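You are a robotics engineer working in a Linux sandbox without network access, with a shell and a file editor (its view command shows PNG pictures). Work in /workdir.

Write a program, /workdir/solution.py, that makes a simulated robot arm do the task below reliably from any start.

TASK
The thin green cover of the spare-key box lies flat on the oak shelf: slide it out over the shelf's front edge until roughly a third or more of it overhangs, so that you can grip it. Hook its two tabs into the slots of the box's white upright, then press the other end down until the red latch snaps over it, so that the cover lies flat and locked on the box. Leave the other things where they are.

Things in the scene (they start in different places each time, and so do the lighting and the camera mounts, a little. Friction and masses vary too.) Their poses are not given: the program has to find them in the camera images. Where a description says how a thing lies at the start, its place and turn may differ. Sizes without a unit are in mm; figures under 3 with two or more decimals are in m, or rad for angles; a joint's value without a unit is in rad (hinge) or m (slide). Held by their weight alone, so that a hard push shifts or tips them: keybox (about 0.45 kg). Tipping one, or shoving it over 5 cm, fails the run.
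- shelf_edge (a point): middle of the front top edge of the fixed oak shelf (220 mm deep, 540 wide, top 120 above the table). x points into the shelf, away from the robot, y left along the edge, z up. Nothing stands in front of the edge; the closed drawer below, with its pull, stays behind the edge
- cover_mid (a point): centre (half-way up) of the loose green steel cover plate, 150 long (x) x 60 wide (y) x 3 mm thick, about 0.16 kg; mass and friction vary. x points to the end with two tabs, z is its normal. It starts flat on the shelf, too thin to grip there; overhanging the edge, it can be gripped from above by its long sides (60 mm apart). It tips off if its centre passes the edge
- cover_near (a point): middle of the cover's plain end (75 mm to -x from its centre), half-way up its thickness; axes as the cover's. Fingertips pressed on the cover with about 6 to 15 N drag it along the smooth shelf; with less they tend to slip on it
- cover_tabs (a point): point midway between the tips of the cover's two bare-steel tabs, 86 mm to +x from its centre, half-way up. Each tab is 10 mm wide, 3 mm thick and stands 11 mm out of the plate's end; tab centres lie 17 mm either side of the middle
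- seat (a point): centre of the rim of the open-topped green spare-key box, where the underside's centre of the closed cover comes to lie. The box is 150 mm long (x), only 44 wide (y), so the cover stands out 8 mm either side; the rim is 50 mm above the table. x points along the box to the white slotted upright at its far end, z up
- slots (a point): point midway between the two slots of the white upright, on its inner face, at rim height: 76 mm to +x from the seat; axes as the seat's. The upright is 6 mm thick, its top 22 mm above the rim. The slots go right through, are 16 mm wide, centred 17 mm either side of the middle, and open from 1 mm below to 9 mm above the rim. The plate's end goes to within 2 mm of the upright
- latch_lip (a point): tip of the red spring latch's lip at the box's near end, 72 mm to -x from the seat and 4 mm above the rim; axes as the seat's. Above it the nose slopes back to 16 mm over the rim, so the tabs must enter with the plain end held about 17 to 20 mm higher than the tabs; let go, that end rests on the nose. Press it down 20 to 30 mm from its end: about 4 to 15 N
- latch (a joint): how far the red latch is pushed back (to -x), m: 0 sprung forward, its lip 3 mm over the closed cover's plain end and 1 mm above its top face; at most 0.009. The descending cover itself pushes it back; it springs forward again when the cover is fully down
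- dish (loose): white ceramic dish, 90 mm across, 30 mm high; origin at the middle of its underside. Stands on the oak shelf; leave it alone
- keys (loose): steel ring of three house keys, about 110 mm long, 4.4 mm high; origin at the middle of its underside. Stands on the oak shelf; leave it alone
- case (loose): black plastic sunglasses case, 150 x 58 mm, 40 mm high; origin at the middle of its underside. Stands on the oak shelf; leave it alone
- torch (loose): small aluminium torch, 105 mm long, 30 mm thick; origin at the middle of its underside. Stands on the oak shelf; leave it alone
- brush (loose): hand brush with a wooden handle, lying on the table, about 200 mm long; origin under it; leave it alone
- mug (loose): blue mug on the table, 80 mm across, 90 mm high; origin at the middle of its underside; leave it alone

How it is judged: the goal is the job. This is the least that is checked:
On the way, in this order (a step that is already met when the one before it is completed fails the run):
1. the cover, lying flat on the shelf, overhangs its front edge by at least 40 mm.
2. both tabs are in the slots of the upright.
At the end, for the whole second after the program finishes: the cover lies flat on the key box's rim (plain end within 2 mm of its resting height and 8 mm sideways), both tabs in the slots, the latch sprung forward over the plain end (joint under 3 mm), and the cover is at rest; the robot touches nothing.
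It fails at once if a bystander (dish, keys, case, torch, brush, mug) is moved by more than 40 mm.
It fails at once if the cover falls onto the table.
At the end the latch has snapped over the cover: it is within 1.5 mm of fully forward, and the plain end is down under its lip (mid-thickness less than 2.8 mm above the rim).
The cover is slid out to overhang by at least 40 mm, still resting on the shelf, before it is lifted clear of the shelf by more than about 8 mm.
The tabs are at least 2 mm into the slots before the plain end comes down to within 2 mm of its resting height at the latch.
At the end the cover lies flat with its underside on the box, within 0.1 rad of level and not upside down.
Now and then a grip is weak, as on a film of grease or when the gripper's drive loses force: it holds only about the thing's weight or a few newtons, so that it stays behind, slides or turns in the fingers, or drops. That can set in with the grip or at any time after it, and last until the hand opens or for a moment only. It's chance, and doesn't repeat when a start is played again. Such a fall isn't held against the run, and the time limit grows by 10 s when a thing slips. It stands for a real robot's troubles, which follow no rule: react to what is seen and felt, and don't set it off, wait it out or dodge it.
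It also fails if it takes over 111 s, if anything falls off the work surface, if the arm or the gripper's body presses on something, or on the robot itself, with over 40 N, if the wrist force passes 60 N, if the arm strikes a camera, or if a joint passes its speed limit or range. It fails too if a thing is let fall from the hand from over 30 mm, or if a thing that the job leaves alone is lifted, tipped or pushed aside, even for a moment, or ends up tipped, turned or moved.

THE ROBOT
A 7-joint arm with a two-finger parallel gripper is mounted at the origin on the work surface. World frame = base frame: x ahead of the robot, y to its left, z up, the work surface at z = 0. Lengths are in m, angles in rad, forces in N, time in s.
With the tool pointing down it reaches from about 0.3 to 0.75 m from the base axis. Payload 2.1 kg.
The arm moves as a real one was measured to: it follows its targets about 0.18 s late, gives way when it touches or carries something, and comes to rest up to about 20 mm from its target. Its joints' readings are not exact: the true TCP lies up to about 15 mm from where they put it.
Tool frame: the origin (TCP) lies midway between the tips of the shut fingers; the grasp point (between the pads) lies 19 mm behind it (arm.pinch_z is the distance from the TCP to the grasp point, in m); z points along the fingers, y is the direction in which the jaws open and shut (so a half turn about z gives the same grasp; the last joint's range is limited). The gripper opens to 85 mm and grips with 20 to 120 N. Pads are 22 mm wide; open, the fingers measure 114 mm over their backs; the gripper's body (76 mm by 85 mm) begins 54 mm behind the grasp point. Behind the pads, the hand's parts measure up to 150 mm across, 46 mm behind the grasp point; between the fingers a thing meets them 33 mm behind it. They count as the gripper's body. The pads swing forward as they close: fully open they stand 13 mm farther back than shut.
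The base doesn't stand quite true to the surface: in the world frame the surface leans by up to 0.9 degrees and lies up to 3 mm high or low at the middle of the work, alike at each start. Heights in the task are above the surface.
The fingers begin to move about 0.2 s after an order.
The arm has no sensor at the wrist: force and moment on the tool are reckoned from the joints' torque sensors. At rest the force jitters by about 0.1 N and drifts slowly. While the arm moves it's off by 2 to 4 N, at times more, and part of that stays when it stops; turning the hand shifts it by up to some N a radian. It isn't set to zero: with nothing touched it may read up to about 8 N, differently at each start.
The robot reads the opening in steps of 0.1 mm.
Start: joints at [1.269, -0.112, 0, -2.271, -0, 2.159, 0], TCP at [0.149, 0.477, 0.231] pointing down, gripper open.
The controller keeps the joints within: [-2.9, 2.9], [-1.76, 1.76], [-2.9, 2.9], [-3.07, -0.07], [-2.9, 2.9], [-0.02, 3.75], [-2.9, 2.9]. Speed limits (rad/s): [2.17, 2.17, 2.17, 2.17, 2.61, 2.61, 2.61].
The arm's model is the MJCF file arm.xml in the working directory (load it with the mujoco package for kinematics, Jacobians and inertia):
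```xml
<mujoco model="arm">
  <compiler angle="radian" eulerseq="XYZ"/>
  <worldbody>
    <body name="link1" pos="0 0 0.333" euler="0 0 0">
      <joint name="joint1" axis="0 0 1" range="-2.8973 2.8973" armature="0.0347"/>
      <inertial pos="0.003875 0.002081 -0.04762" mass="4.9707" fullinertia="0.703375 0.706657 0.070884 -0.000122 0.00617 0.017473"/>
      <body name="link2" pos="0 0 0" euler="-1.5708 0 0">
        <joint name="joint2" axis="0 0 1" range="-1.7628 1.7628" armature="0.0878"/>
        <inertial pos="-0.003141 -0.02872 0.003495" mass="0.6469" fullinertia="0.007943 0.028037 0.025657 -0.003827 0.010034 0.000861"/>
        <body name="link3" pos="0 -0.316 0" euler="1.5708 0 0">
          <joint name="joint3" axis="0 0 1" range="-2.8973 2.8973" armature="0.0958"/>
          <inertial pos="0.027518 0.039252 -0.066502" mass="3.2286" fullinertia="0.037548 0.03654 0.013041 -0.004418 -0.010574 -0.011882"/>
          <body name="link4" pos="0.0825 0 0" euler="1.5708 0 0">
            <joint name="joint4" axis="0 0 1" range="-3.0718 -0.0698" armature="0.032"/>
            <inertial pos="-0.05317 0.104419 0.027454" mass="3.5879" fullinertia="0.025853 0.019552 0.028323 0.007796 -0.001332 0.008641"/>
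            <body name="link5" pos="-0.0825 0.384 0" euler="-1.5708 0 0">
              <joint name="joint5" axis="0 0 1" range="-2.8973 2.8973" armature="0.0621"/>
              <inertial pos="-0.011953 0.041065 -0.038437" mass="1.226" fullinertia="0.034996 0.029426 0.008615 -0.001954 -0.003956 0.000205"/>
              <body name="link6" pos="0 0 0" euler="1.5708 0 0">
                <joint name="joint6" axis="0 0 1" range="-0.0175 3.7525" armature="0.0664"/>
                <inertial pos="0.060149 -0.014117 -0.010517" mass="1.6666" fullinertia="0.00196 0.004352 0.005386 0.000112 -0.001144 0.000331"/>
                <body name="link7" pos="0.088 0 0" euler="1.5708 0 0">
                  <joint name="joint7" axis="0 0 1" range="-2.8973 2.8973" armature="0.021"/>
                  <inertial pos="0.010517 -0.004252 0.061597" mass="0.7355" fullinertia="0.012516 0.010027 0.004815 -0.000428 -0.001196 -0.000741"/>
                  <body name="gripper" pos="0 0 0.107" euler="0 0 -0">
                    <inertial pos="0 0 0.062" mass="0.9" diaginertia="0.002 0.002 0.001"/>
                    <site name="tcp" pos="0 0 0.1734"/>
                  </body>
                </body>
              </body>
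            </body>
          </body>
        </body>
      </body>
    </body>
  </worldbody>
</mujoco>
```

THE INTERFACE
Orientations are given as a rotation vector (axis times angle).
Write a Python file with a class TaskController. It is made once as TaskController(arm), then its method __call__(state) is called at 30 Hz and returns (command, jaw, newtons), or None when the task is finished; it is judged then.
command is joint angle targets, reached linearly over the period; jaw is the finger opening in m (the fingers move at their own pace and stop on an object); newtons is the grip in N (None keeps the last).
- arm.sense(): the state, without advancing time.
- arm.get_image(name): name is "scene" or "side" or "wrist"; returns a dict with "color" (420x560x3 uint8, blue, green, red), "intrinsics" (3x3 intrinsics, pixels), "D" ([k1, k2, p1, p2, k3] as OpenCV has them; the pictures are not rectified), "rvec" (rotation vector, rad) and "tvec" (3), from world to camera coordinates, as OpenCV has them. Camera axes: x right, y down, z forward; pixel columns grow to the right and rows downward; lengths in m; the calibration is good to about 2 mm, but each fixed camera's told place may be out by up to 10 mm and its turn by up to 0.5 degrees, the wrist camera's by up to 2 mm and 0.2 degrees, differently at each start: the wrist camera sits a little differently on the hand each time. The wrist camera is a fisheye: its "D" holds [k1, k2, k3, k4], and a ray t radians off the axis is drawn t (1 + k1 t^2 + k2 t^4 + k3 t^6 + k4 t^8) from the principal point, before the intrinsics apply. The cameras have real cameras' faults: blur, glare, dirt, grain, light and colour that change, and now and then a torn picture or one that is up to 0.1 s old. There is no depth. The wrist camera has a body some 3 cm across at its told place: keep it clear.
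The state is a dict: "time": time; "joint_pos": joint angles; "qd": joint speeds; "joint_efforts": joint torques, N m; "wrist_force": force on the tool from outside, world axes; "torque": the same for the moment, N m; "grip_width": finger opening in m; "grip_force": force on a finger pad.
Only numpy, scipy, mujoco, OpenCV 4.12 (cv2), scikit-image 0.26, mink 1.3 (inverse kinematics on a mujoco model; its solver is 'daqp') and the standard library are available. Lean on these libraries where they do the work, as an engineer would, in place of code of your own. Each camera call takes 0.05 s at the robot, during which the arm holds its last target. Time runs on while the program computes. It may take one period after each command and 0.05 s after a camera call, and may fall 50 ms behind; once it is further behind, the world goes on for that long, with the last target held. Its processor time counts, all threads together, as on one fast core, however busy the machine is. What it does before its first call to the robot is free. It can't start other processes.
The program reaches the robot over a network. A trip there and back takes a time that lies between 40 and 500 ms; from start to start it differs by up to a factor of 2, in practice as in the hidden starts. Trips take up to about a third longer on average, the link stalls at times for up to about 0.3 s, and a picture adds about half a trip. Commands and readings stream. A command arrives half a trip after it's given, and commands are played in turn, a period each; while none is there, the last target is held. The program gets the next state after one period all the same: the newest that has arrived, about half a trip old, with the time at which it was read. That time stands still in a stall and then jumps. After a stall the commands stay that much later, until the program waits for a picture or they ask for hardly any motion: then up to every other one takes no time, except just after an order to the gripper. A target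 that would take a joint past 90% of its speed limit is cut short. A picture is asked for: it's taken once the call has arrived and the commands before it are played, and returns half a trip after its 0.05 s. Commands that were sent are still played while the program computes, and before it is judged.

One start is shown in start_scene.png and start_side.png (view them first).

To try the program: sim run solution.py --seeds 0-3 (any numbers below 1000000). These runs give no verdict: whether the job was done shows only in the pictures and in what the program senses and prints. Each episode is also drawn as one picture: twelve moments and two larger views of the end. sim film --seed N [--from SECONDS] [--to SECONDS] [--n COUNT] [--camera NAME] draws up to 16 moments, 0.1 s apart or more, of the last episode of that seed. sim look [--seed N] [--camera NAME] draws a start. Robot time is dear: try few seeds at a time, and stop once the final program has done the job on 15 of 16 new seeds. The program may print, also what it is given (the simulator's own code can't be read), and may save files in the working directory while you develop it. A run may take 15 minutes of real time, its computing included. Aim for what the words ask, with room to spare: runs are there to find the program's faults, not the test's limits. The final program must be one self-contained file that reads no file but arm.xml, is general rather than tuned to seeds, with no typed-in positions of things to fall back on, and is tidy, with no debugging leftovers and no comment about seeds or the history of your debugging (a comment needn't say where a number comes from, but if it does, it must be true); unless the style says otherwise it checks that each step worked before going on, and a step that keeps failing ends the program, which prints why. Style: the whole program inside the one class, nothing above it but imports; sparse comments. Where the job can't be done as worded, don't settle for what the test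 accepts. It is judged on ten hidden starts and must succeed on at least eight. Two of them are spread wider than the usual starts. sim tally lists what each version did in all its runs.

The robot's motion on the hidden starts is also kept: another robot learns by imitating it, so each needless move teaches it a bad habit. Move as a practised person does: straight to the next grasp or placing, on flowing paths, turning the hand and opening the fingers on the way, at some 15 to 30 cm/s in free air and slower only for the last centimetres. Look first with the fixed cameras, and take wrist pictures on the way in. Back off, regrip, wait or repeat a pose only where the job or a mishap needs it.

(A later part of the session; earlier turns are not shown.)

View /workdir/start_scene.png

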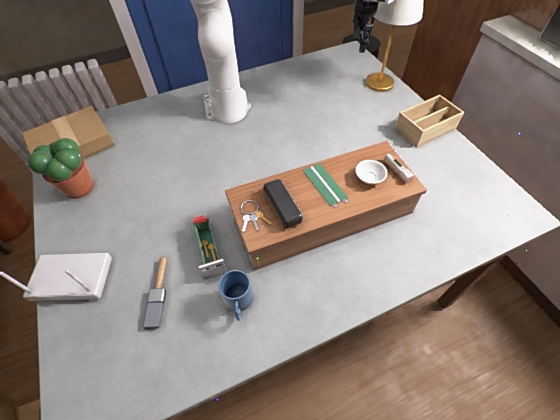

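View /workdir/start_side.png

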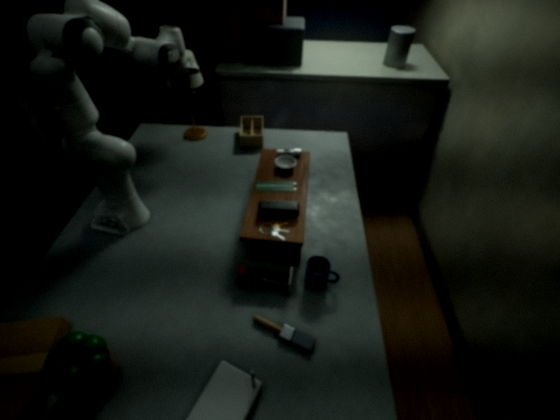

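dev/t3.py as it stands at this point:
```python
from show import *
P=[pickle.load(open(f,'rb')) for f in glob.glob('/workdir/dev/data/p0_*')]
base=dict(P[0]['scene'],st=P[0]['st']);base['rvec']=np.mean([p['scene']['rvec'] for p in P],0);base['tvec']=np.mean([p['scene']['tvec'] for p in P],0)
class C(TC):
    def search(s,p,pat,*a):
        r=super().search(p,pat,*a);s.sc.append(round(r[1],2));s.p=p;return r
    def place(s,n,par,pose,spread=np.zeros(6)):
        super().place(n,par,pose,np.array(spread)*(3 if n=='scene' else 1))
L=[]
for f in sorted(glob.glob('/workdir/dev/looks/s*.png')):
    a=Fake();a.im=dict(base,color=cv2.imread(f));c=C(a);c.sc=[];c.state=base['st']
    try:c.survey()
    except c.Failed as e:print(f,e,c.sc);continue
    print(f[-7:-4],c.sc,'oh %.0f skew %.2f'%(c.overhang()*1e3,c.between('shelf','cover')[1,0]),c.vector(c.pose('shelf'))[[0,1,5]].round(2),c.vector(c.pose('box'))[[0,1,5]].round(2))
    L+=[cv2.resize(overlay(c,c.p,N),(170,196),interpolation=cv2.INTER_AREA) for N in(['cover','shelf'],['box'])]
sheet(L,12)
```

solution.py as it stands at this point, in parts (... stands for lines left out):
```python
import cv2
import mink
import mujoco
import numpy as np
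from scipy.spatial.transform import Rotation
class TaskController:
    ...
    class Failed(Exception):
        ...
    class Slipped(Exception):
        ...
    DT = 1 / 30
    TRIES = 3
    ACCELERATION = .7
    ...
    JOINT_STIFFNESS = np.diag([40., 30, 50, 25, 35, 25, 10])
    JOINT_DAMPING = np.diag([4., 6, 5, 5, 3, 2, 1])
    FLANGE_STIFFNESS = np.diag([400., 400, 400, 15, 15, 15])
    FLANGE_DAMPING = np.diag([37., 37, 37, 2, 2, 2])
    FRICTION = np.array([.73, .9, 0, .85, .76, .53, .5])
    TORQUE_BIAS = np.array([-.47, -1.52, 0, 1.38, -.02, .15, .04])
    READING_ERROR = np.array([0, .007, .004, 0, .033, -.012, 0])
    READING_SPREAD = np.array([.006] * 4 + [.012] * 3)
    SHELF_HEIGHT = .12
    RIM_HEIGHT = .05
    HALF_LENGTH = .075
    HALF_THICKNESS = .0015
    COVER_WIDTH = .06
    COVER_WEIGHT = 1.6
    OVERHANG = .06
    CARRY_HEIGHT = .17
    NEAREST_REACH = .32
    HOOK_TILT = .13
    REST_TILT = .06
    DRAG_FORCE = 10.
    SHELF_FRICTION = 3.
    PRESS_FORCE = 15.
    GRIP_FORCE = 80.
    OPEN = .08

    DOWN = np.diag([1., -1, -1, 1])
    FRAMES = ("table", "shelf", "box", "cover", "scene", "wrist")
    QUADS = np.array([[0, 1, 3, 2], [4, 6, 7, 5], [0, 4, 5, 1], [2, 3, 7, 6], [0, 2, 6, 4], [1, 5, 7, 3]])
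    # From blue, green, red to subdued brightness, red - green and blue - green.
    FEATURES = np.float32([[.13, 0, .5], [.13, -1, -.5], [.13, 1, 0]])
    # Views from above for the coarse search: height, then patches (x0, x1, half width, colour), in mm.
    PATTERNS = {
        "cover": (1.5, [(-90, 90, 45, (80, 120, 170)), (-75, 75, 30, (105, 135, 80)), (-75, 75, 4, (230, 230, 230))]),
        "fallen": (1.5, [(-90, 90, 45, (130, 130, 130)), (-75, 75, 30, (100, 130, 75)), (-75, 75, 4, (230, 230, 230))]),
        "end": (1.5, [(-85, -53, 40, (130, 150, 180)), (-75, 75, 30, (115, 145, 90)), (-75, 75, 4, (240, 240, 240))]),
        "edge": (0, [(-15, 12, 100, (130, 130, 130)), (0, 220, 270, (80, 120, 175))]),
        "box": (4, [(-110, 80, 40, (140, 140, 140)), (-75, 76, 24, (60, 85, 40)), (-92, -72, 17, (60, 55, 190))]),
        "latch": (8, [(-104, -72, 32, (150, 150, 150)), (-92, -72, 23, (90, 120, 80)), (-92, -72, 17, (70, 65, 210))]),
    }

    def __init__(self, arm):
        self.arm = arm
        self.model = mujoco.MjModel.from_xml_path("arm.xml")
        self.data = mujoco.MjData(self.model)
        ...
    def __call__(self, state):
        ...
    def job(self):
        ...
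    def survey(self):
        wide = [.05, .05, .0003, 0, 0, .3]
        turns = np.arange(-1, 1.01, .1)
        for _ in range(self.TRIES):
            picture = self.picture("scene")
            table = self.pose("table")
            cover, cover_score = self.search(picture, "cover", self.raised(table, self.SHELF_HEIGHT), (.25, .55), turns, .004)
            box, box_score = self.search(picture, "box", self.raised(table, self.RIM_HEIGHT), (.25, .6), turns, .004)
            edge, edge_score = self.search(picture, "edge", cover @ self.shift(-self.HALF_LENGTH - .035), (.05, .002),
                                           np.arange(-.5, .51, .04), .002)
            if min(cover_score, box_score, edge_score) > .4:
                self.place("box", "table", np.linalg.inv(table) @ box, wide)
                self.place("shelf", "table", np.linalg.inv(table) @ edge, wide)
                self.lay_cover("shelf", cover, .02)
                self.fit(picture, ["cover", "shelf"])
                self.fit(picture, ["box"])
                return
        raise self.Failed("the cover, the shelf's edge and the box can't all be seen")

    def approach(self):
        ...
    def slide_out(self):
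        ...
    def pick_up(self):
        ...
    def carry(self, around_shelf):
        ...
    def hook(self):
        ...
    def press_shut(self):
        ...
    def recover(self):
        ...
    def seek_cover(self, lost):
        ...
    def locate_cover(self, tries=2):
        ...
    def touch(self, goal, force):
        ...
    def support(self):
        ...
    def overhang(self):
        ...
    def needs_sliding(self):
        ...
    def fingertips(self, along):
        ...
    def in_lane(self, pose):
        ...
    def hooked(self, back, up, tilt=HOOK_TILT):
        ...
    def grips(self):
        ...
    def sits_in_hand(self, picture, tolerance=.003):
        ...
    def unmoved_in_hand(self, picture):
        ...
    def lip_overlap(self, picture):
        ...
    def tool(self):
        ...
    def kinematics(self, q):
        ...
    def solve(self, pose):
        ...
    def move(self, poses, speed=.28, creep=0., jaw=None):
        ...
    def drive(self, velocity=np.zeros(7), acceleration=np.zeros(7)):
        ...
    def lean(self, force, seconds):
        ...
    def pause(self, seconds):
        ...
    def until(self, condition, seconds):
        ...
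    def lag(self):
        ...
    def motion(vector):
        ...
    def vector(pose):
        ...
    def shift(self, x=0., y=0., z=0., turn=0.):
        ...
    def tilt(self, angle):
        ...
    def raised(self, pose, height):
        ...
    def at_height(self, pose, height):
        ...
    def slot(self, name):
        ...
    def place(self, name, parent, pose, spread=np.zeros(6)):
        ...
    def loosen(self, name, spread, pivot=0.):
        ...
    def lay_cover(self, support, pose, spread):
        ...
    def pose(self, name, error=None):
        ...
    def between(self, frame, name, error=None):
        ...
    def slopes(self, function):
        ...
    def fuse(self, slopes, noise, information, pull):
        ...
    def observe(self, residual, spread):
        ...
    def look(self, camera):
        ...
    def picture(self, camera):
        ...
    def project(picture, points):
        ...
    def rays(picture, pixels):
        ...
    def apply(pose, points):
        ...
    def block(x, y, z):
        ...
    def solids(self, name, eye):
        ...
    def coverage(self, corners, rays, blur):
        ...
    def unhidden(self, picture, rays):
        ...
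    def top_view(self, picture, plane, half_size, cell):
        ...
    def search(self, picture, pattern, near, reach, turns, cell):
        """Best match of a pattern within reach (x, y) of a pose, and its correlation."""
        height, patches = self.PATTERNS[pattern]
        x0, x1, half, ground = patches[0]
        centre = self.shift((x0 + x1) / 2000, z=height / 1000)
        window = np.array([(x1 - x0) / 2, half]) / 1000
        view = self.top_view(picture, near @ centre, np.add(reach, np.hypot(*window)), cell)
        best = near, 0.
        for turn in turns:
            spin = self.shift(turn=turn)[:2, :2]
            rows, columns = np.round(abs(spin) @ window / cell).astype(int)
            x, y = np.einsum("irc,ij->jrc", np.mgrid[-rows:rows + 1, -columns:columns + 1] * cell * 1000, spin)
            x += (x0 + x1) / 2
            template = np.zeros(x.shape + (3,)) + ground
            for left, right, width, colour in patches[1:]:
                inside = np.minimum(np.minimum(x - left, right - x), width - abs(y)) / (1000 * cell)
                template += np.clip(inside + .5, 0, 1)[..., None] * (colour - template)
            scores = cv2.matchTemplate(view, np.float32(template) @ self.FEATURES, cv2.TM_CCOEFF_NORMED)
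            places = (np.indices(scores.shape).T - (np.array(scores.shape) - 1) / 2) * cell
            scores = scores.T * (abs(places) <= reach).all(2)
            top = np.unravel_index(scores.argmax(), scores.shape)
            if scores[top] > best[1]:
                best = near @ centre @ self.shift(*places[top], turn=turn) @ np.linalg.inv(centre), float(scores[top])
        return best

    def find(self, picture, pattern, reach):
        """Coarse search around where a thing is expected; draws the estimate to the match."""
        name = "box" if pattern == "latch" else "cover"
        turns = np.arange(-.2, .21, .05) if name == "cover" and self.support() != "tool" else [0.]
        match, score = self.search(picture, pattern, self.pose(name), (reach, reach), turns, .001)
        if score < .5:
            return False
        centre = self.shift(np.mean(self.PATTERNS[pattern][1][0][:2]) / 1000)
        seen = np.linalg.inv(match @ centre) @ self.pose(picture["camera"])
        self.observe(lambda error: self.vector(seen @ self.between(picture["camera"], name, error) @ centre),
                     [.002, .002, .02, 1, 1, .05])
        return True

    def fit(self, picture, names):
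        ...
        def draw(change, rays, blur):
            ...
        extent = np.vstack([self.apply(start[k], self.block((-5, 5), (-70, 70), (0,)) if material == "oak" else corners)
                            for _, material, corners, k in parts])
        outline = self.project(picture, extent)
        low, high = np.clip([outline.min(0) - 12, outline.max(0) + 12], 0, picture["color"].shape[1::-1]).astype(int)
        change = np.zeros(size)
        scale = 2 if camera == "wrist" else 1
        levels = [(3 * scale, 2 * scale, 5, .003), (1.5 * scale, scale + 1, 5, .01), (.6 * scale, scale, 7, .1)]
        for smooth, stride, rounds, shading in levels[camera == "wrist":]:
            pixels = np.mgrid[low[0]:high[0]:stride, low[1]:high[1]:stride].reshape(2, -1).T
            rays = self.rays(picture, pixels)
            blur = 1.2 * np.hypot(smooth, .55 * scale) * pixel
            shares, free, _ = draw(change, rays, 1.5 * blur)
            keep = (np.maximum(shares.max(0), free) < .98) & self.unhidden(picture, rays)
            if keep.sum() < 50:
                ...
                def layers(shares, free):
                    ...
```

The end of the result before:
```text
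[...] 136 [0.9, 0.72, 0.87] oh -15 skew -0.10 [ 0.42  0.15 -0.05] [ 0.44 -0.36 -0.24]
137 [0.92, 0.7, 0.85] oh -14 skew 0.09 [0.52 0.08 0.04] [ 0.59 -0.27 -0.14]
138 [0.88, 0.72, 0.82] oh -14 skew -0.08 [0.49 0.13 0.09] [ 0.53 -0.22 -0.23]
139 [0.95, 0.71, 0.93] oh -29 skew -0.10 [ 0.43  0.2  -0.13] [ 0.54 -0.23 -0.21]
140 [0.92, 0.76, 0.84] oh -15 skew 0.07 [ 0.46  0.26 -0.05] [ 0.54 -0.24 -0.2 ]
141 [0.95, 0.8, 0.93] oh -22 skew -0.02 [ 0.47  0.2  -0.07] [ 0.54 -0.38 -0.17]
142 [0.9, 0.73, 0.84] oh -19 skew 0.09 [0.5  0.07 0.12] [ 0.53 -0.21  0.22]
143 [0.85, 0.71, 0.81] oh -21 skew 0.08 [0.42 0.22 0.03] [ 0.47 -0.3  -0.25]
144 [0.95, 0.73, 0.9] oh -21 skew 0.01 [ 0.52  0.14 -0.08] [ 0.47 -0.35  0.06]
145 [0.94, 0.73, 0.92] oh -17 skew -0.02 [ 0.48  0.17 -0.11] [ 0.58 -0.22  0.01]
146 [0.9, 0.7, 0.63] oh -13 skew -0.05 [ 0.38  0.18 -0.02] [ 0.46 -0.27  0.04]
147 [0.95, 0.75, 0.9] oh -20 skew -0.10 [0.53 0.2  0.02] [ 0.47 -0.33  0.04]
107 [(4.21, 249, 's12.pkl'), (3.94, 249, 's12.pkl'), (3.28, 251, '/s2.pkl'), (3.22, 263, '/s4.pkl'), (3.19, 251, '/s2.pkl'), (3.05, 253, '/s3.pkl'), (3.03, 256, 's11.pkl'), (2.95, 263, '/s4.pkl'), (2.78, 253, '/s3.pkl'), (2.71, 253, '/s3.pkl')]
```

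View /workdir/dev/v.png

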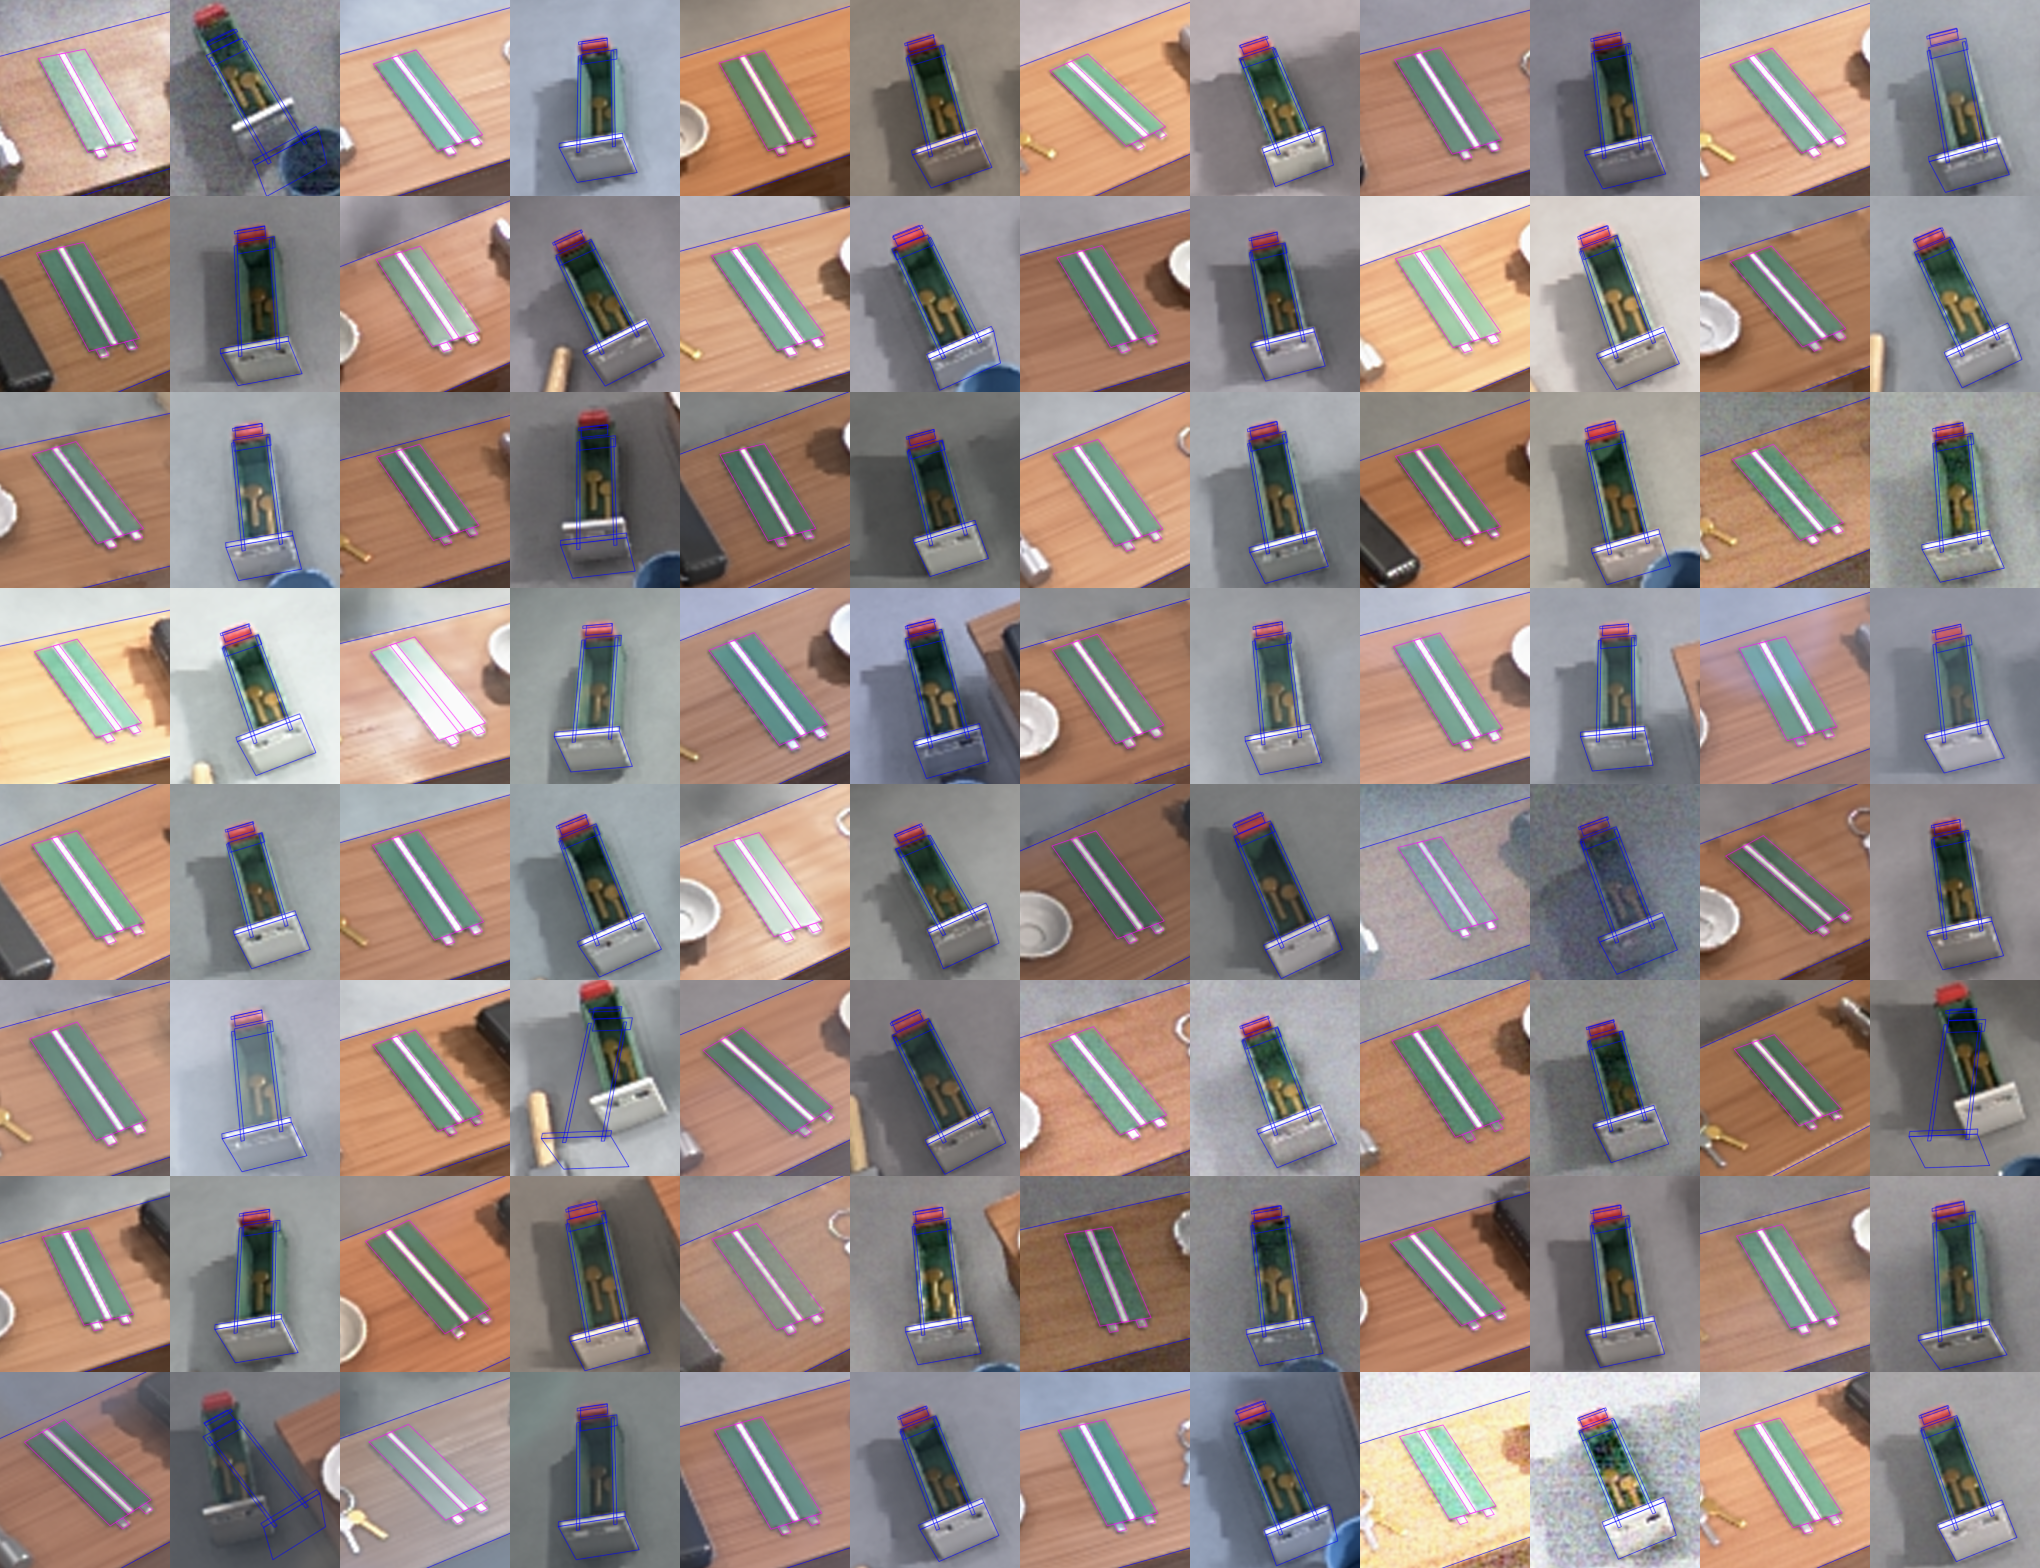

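```bash
cd /workdir; sed -i 's/levels\[camera == "wrist":\]/levels[1:]/' solution.py; cd dev; export OMP_NUM_THREADS=1; python - <<'E'
s=open('t3.py').read()
s=s.replace("s.p=p;return r","s.p=p\n        if pat=='box':s.b=r[0]\n        return r")
a=s.index("    print(f[-7:-4]");b=s.index("    L+=")
s=s[:a]+"    print(f[-7:-4],(c.vector(np.linalg.inv(c.pose('box'))@c.b)[[0,1,5]]*1e3).round(),end='; ')\n"+s[b:].replace("(170,196)","(204,235)").replace("(['cover','shelf'],['box'])","(['box'],)").replace("L,12","L,10")
open('t4.py','w').write(s)
E
python t4.py
```

View /workdir/dev/v.png

```text
100 [ 10. -12. -28.]; 101 [ 20.  -4. 118.]; 102 [21. -2. 28.]; 103 [  2. -13.  -8.]; 104 [-14.  -4.  53.]; 105 [ -1.  -8. -10.]; 106 [-18. -11.  11.]; 107 [ -4.  -2. -45.]; 108 [ -9. -12. -49.]; 109 [-6. -1. 31.]; 110 [  1.  -9. -27.]; 111 [-7. -4. 12.]; 112 [-18.  -7.  17.]; 113 [ 8. -8.  3.]; 114 [13.  2. 69.]; 115 [12. -3. 27.]; 116 [ 7. -7.  5.]; 117 [ 6. -7. 72.]; 118 [-23. -15. -30.]; 119 [-13.   3. 132.]; 120 [-2.  1. 25.]; 121 [ -7. -12.  -5.]; 122 [-9. -9. 12.]; 123 [ 21.  11. 141.]; 124 [ 6.  3. 48.]; 125 [  8.  -7. -60.]; 126 [ -30.   -8. -113.]; 127 [21.  1. 27.]; 128 [-10.  -6. -49.]; 129 [  9.  -8. -51.]; 130 [ -1. -13.  38.]; 131 [24. -2. 26.]; 132 [-10.  -6. -21.]; 133 [ 9. -4. 61.]; 134 [ 13.   3. 120.]; 135 [ 1.  2. 63.]; 136 [14. -5. 25.]; 137 [-6. -1. 36.]; 138 [15. -3. 25.]; 139 [-1. -3. 12.]; 140 [-5. -4. -3.]; 141 [-14.  -8.  69.]; 142 [  1.   4. 165.]; 143 [-22.   4. 149.]; 144 [ 13.  -6. -49.]; 145 [-12.  -7.  -8.]; 146 [  0.  -5. -38.]; 147 [  4. -15. -34.];
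```

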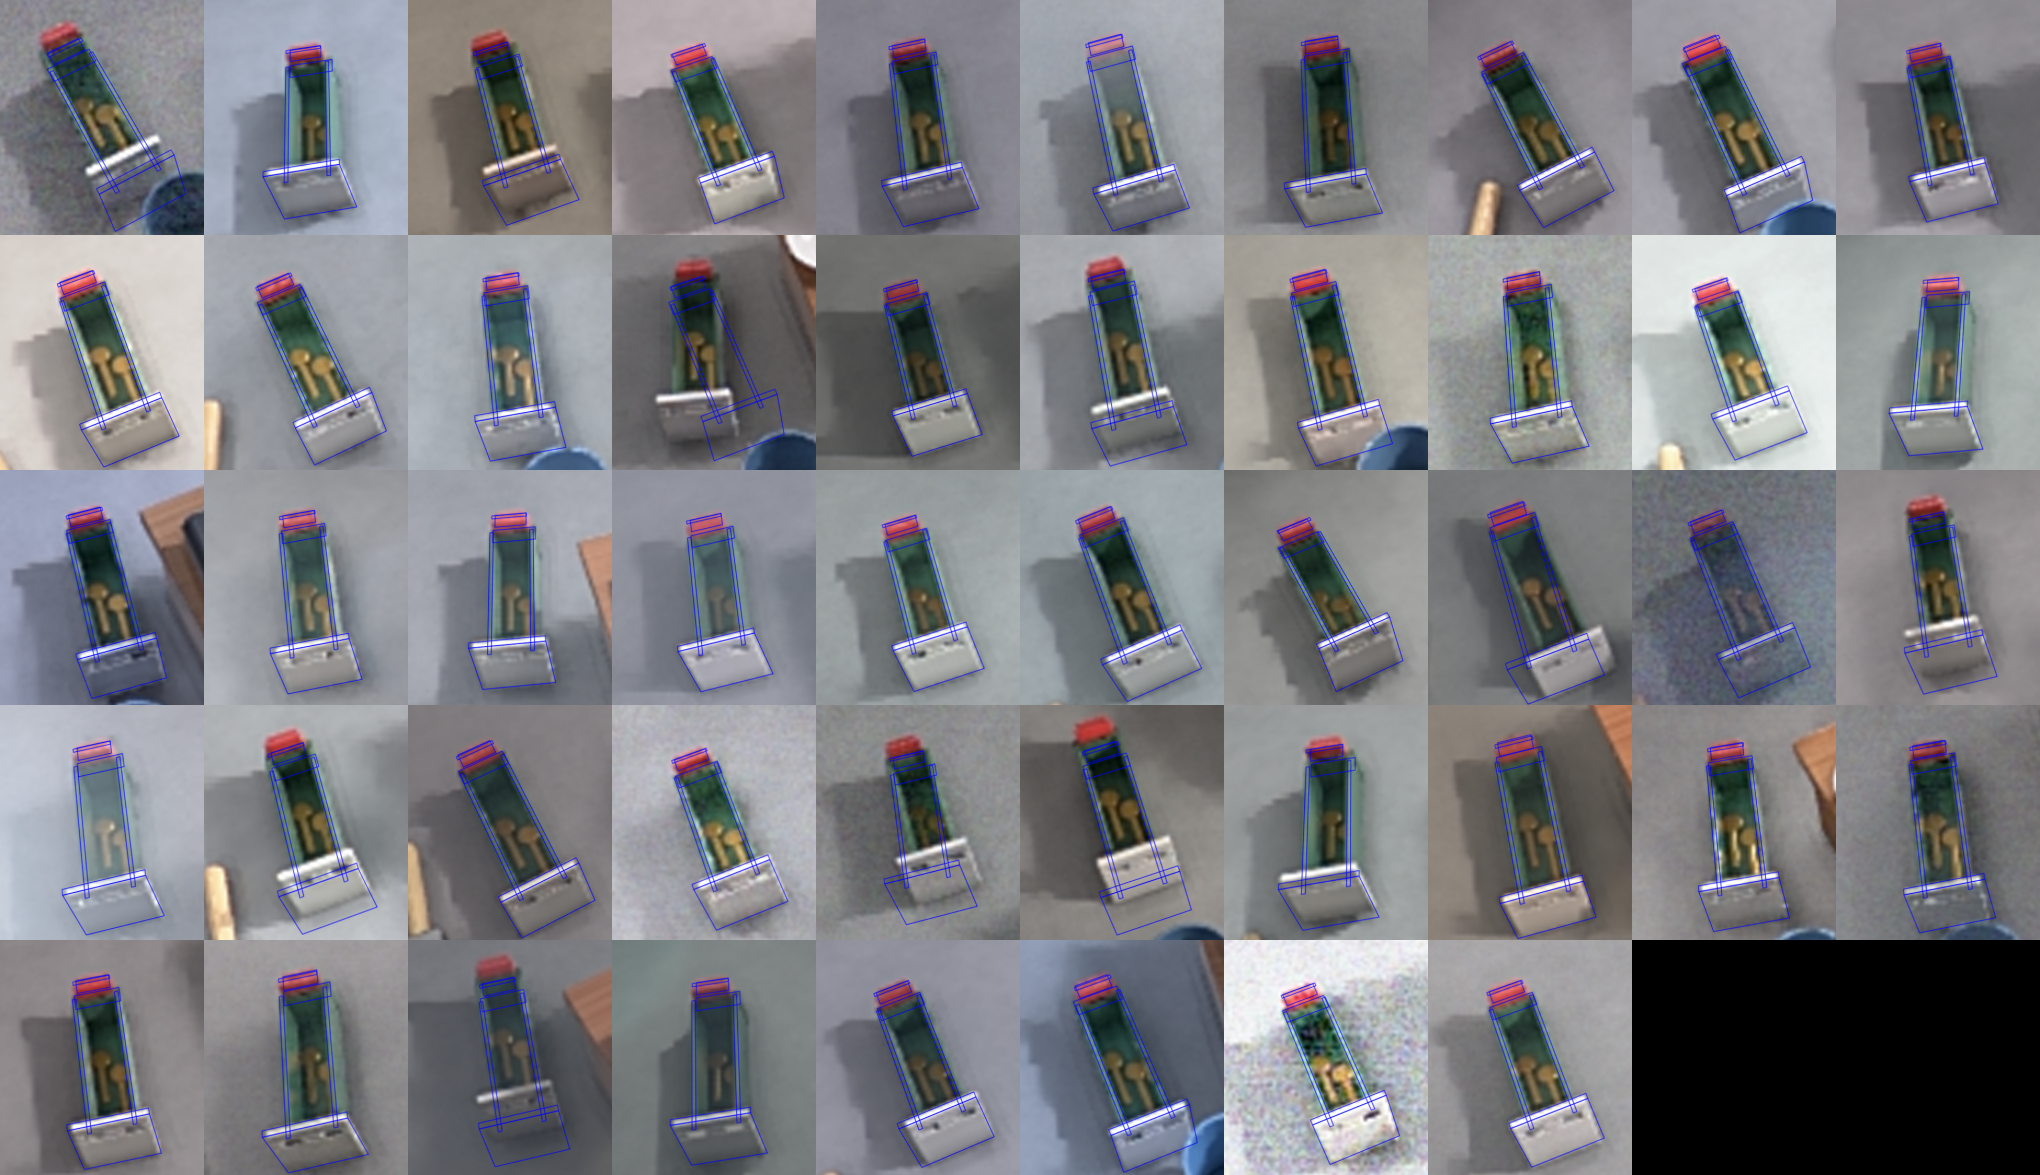

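```bash
cd /workdir; python - <<'E'
s=open('solution.py').read()
s=s.replace('''    # Views from above for the coarse search: height, then patches (x0, x1, half width, colour), in mm.
''','''    # Views from above for the coarse search: height, weight of brightness, patches (x0, x1, half width, colour); in mm.
''')
for k in('"cover": (1.5,','"fallen": (1.5,','"end": (1.5,','"edge": (0,','"latch": (8,'): s=s.replace(k,k+' 1,')
s=s.replace('''"box": (4, [(-110, 80, 40, (140, 140, 140)), (-75, 76, 24, (60, 85, 40)), (-92, -72, 17, (60, 55, 190))]),''','''"box": (4, .3, [(-110, 80, 40, (140, 140, 140)), (-75, 62, 24, (65, 85, 50)), (-92, -72, 17, (60, 55, 190))]),''')
s=s.replace("height, patches = self.PATTERNS[pattern]","height, brightness, patches = self.PATTERNS[pattern]\n        emphasis = np.float32([brightness, 1, 1])").replace("self.PATTERNS[pattern][1][0]","self.PATTERNS[pattern][2][0]")
s=s.replace("np.hypot(*window)), cell)\n","np.hypot(*window)), cell) * emphasis\n").replace("np.float32(template) @ self.FEATURES,","np.float32(template) @ self.FEATURES * emphasis,")
s=s.replace("wide = [.05, .05, .0003, 0, 0, .3]","wide = [.02, .02, .0003, 0, 0, .1]")
open('solution.py','w').write(s)
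s=open('dev/t4.py').read()
s=s.replace("s.b=r[0]","s.b=np.linalg.inv(s.pose('scene'))@r[0]").replace("np.linalg.inv(c.pose('box'))@c.b","c.between('box','scene')@c.b").replace("round(),end","round(),c.sc[1],end").replace("(3 if n","(2 if n")
open('dev/t4.py','w').write(s)
E
cd dev; export OMP_NUM_THREADS=1; python t4.py
```

View /workdir/dev/v.png

```text
100 [-12.  -2. -20.] 0.82; 101 [  9.  12. 121.] 0.8; 102 [11.  6. 36.] 0.84; 103 [ 1. -0. -5.] 0.87; 104 [-10.   2.  54.] 0.82; 105 [-1.  0. -8.] 0.73; 106 [-10.   0.  10.] 0.83; 107 [ -2.   1. -23.] 0.81; 108 [ -5.  -3. -48.] 0.84; 109 [-2.  4. 32.] 0.83; 110 [ -1.  -2. -25.] 0.83; 111 [-2.  1. 13.] 0.8; 112 [-11.   1.  16.] 0.78; 113 [-7.  3. -2.] 0.81; 114 [  8.  -2. -30.] 0.85; 115 [12.  3. 30.] 0.83; 116 [ 2. -0.  6.] 0.85; 117 [ 0.  5. 73.] 0.8; 118 [-13.  -3. -27.] 0.8; 119 [-13.   0.  34.] 0.79; 120 [-4.  2. 25.] 0.78; 121 [-5. -2. -3.] 0.82; 122 [-5. -2. 13.] 0.8; 123 [14.  4. 40.] 0.87; 124 [ 4.  3. 47.] 0.85; 125 [  4.  -4. -61.] 0.78; 126 [-22.   2. -12.] 0.83; 127 [ 13.  -5. -60.] 0.83; 128 [ -6.  -3. -48.] 0.78; 129 [-5.  7. 49.] 0.82; 130 [-4.  3. 40.] 0.82; 131 [13.  3. 20.] 0.84; 132 [ -5.  -1. -20.] 0.86; 133 [ 2.  3. 60.] 0.82; 134 [19.  3. 43.] 0.86; 135 [22.  3. 29.] 0.85; 136 [ 8.  8. 39.] 0.82; 137 [-3.  0. 37.] 0.84; 138 [ 4.  3. 20.] 0.81; 139 [-2. -1. 13.] 0.78; 140 [-7. -2. -3.] 0.84; 141 [-8.  1. 70.] 0.85; 142 [-7.  7. 53.] 0.84; 143 [-19.  12. 246.] 0.79; 144 [ 9.  1. 16.] 0.86; 145 [-5.  1. -7.] 0.82; 146 [  6.  -2. -38.] 0.77; 147 [  3.  -3. -33.] 0.83;
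```

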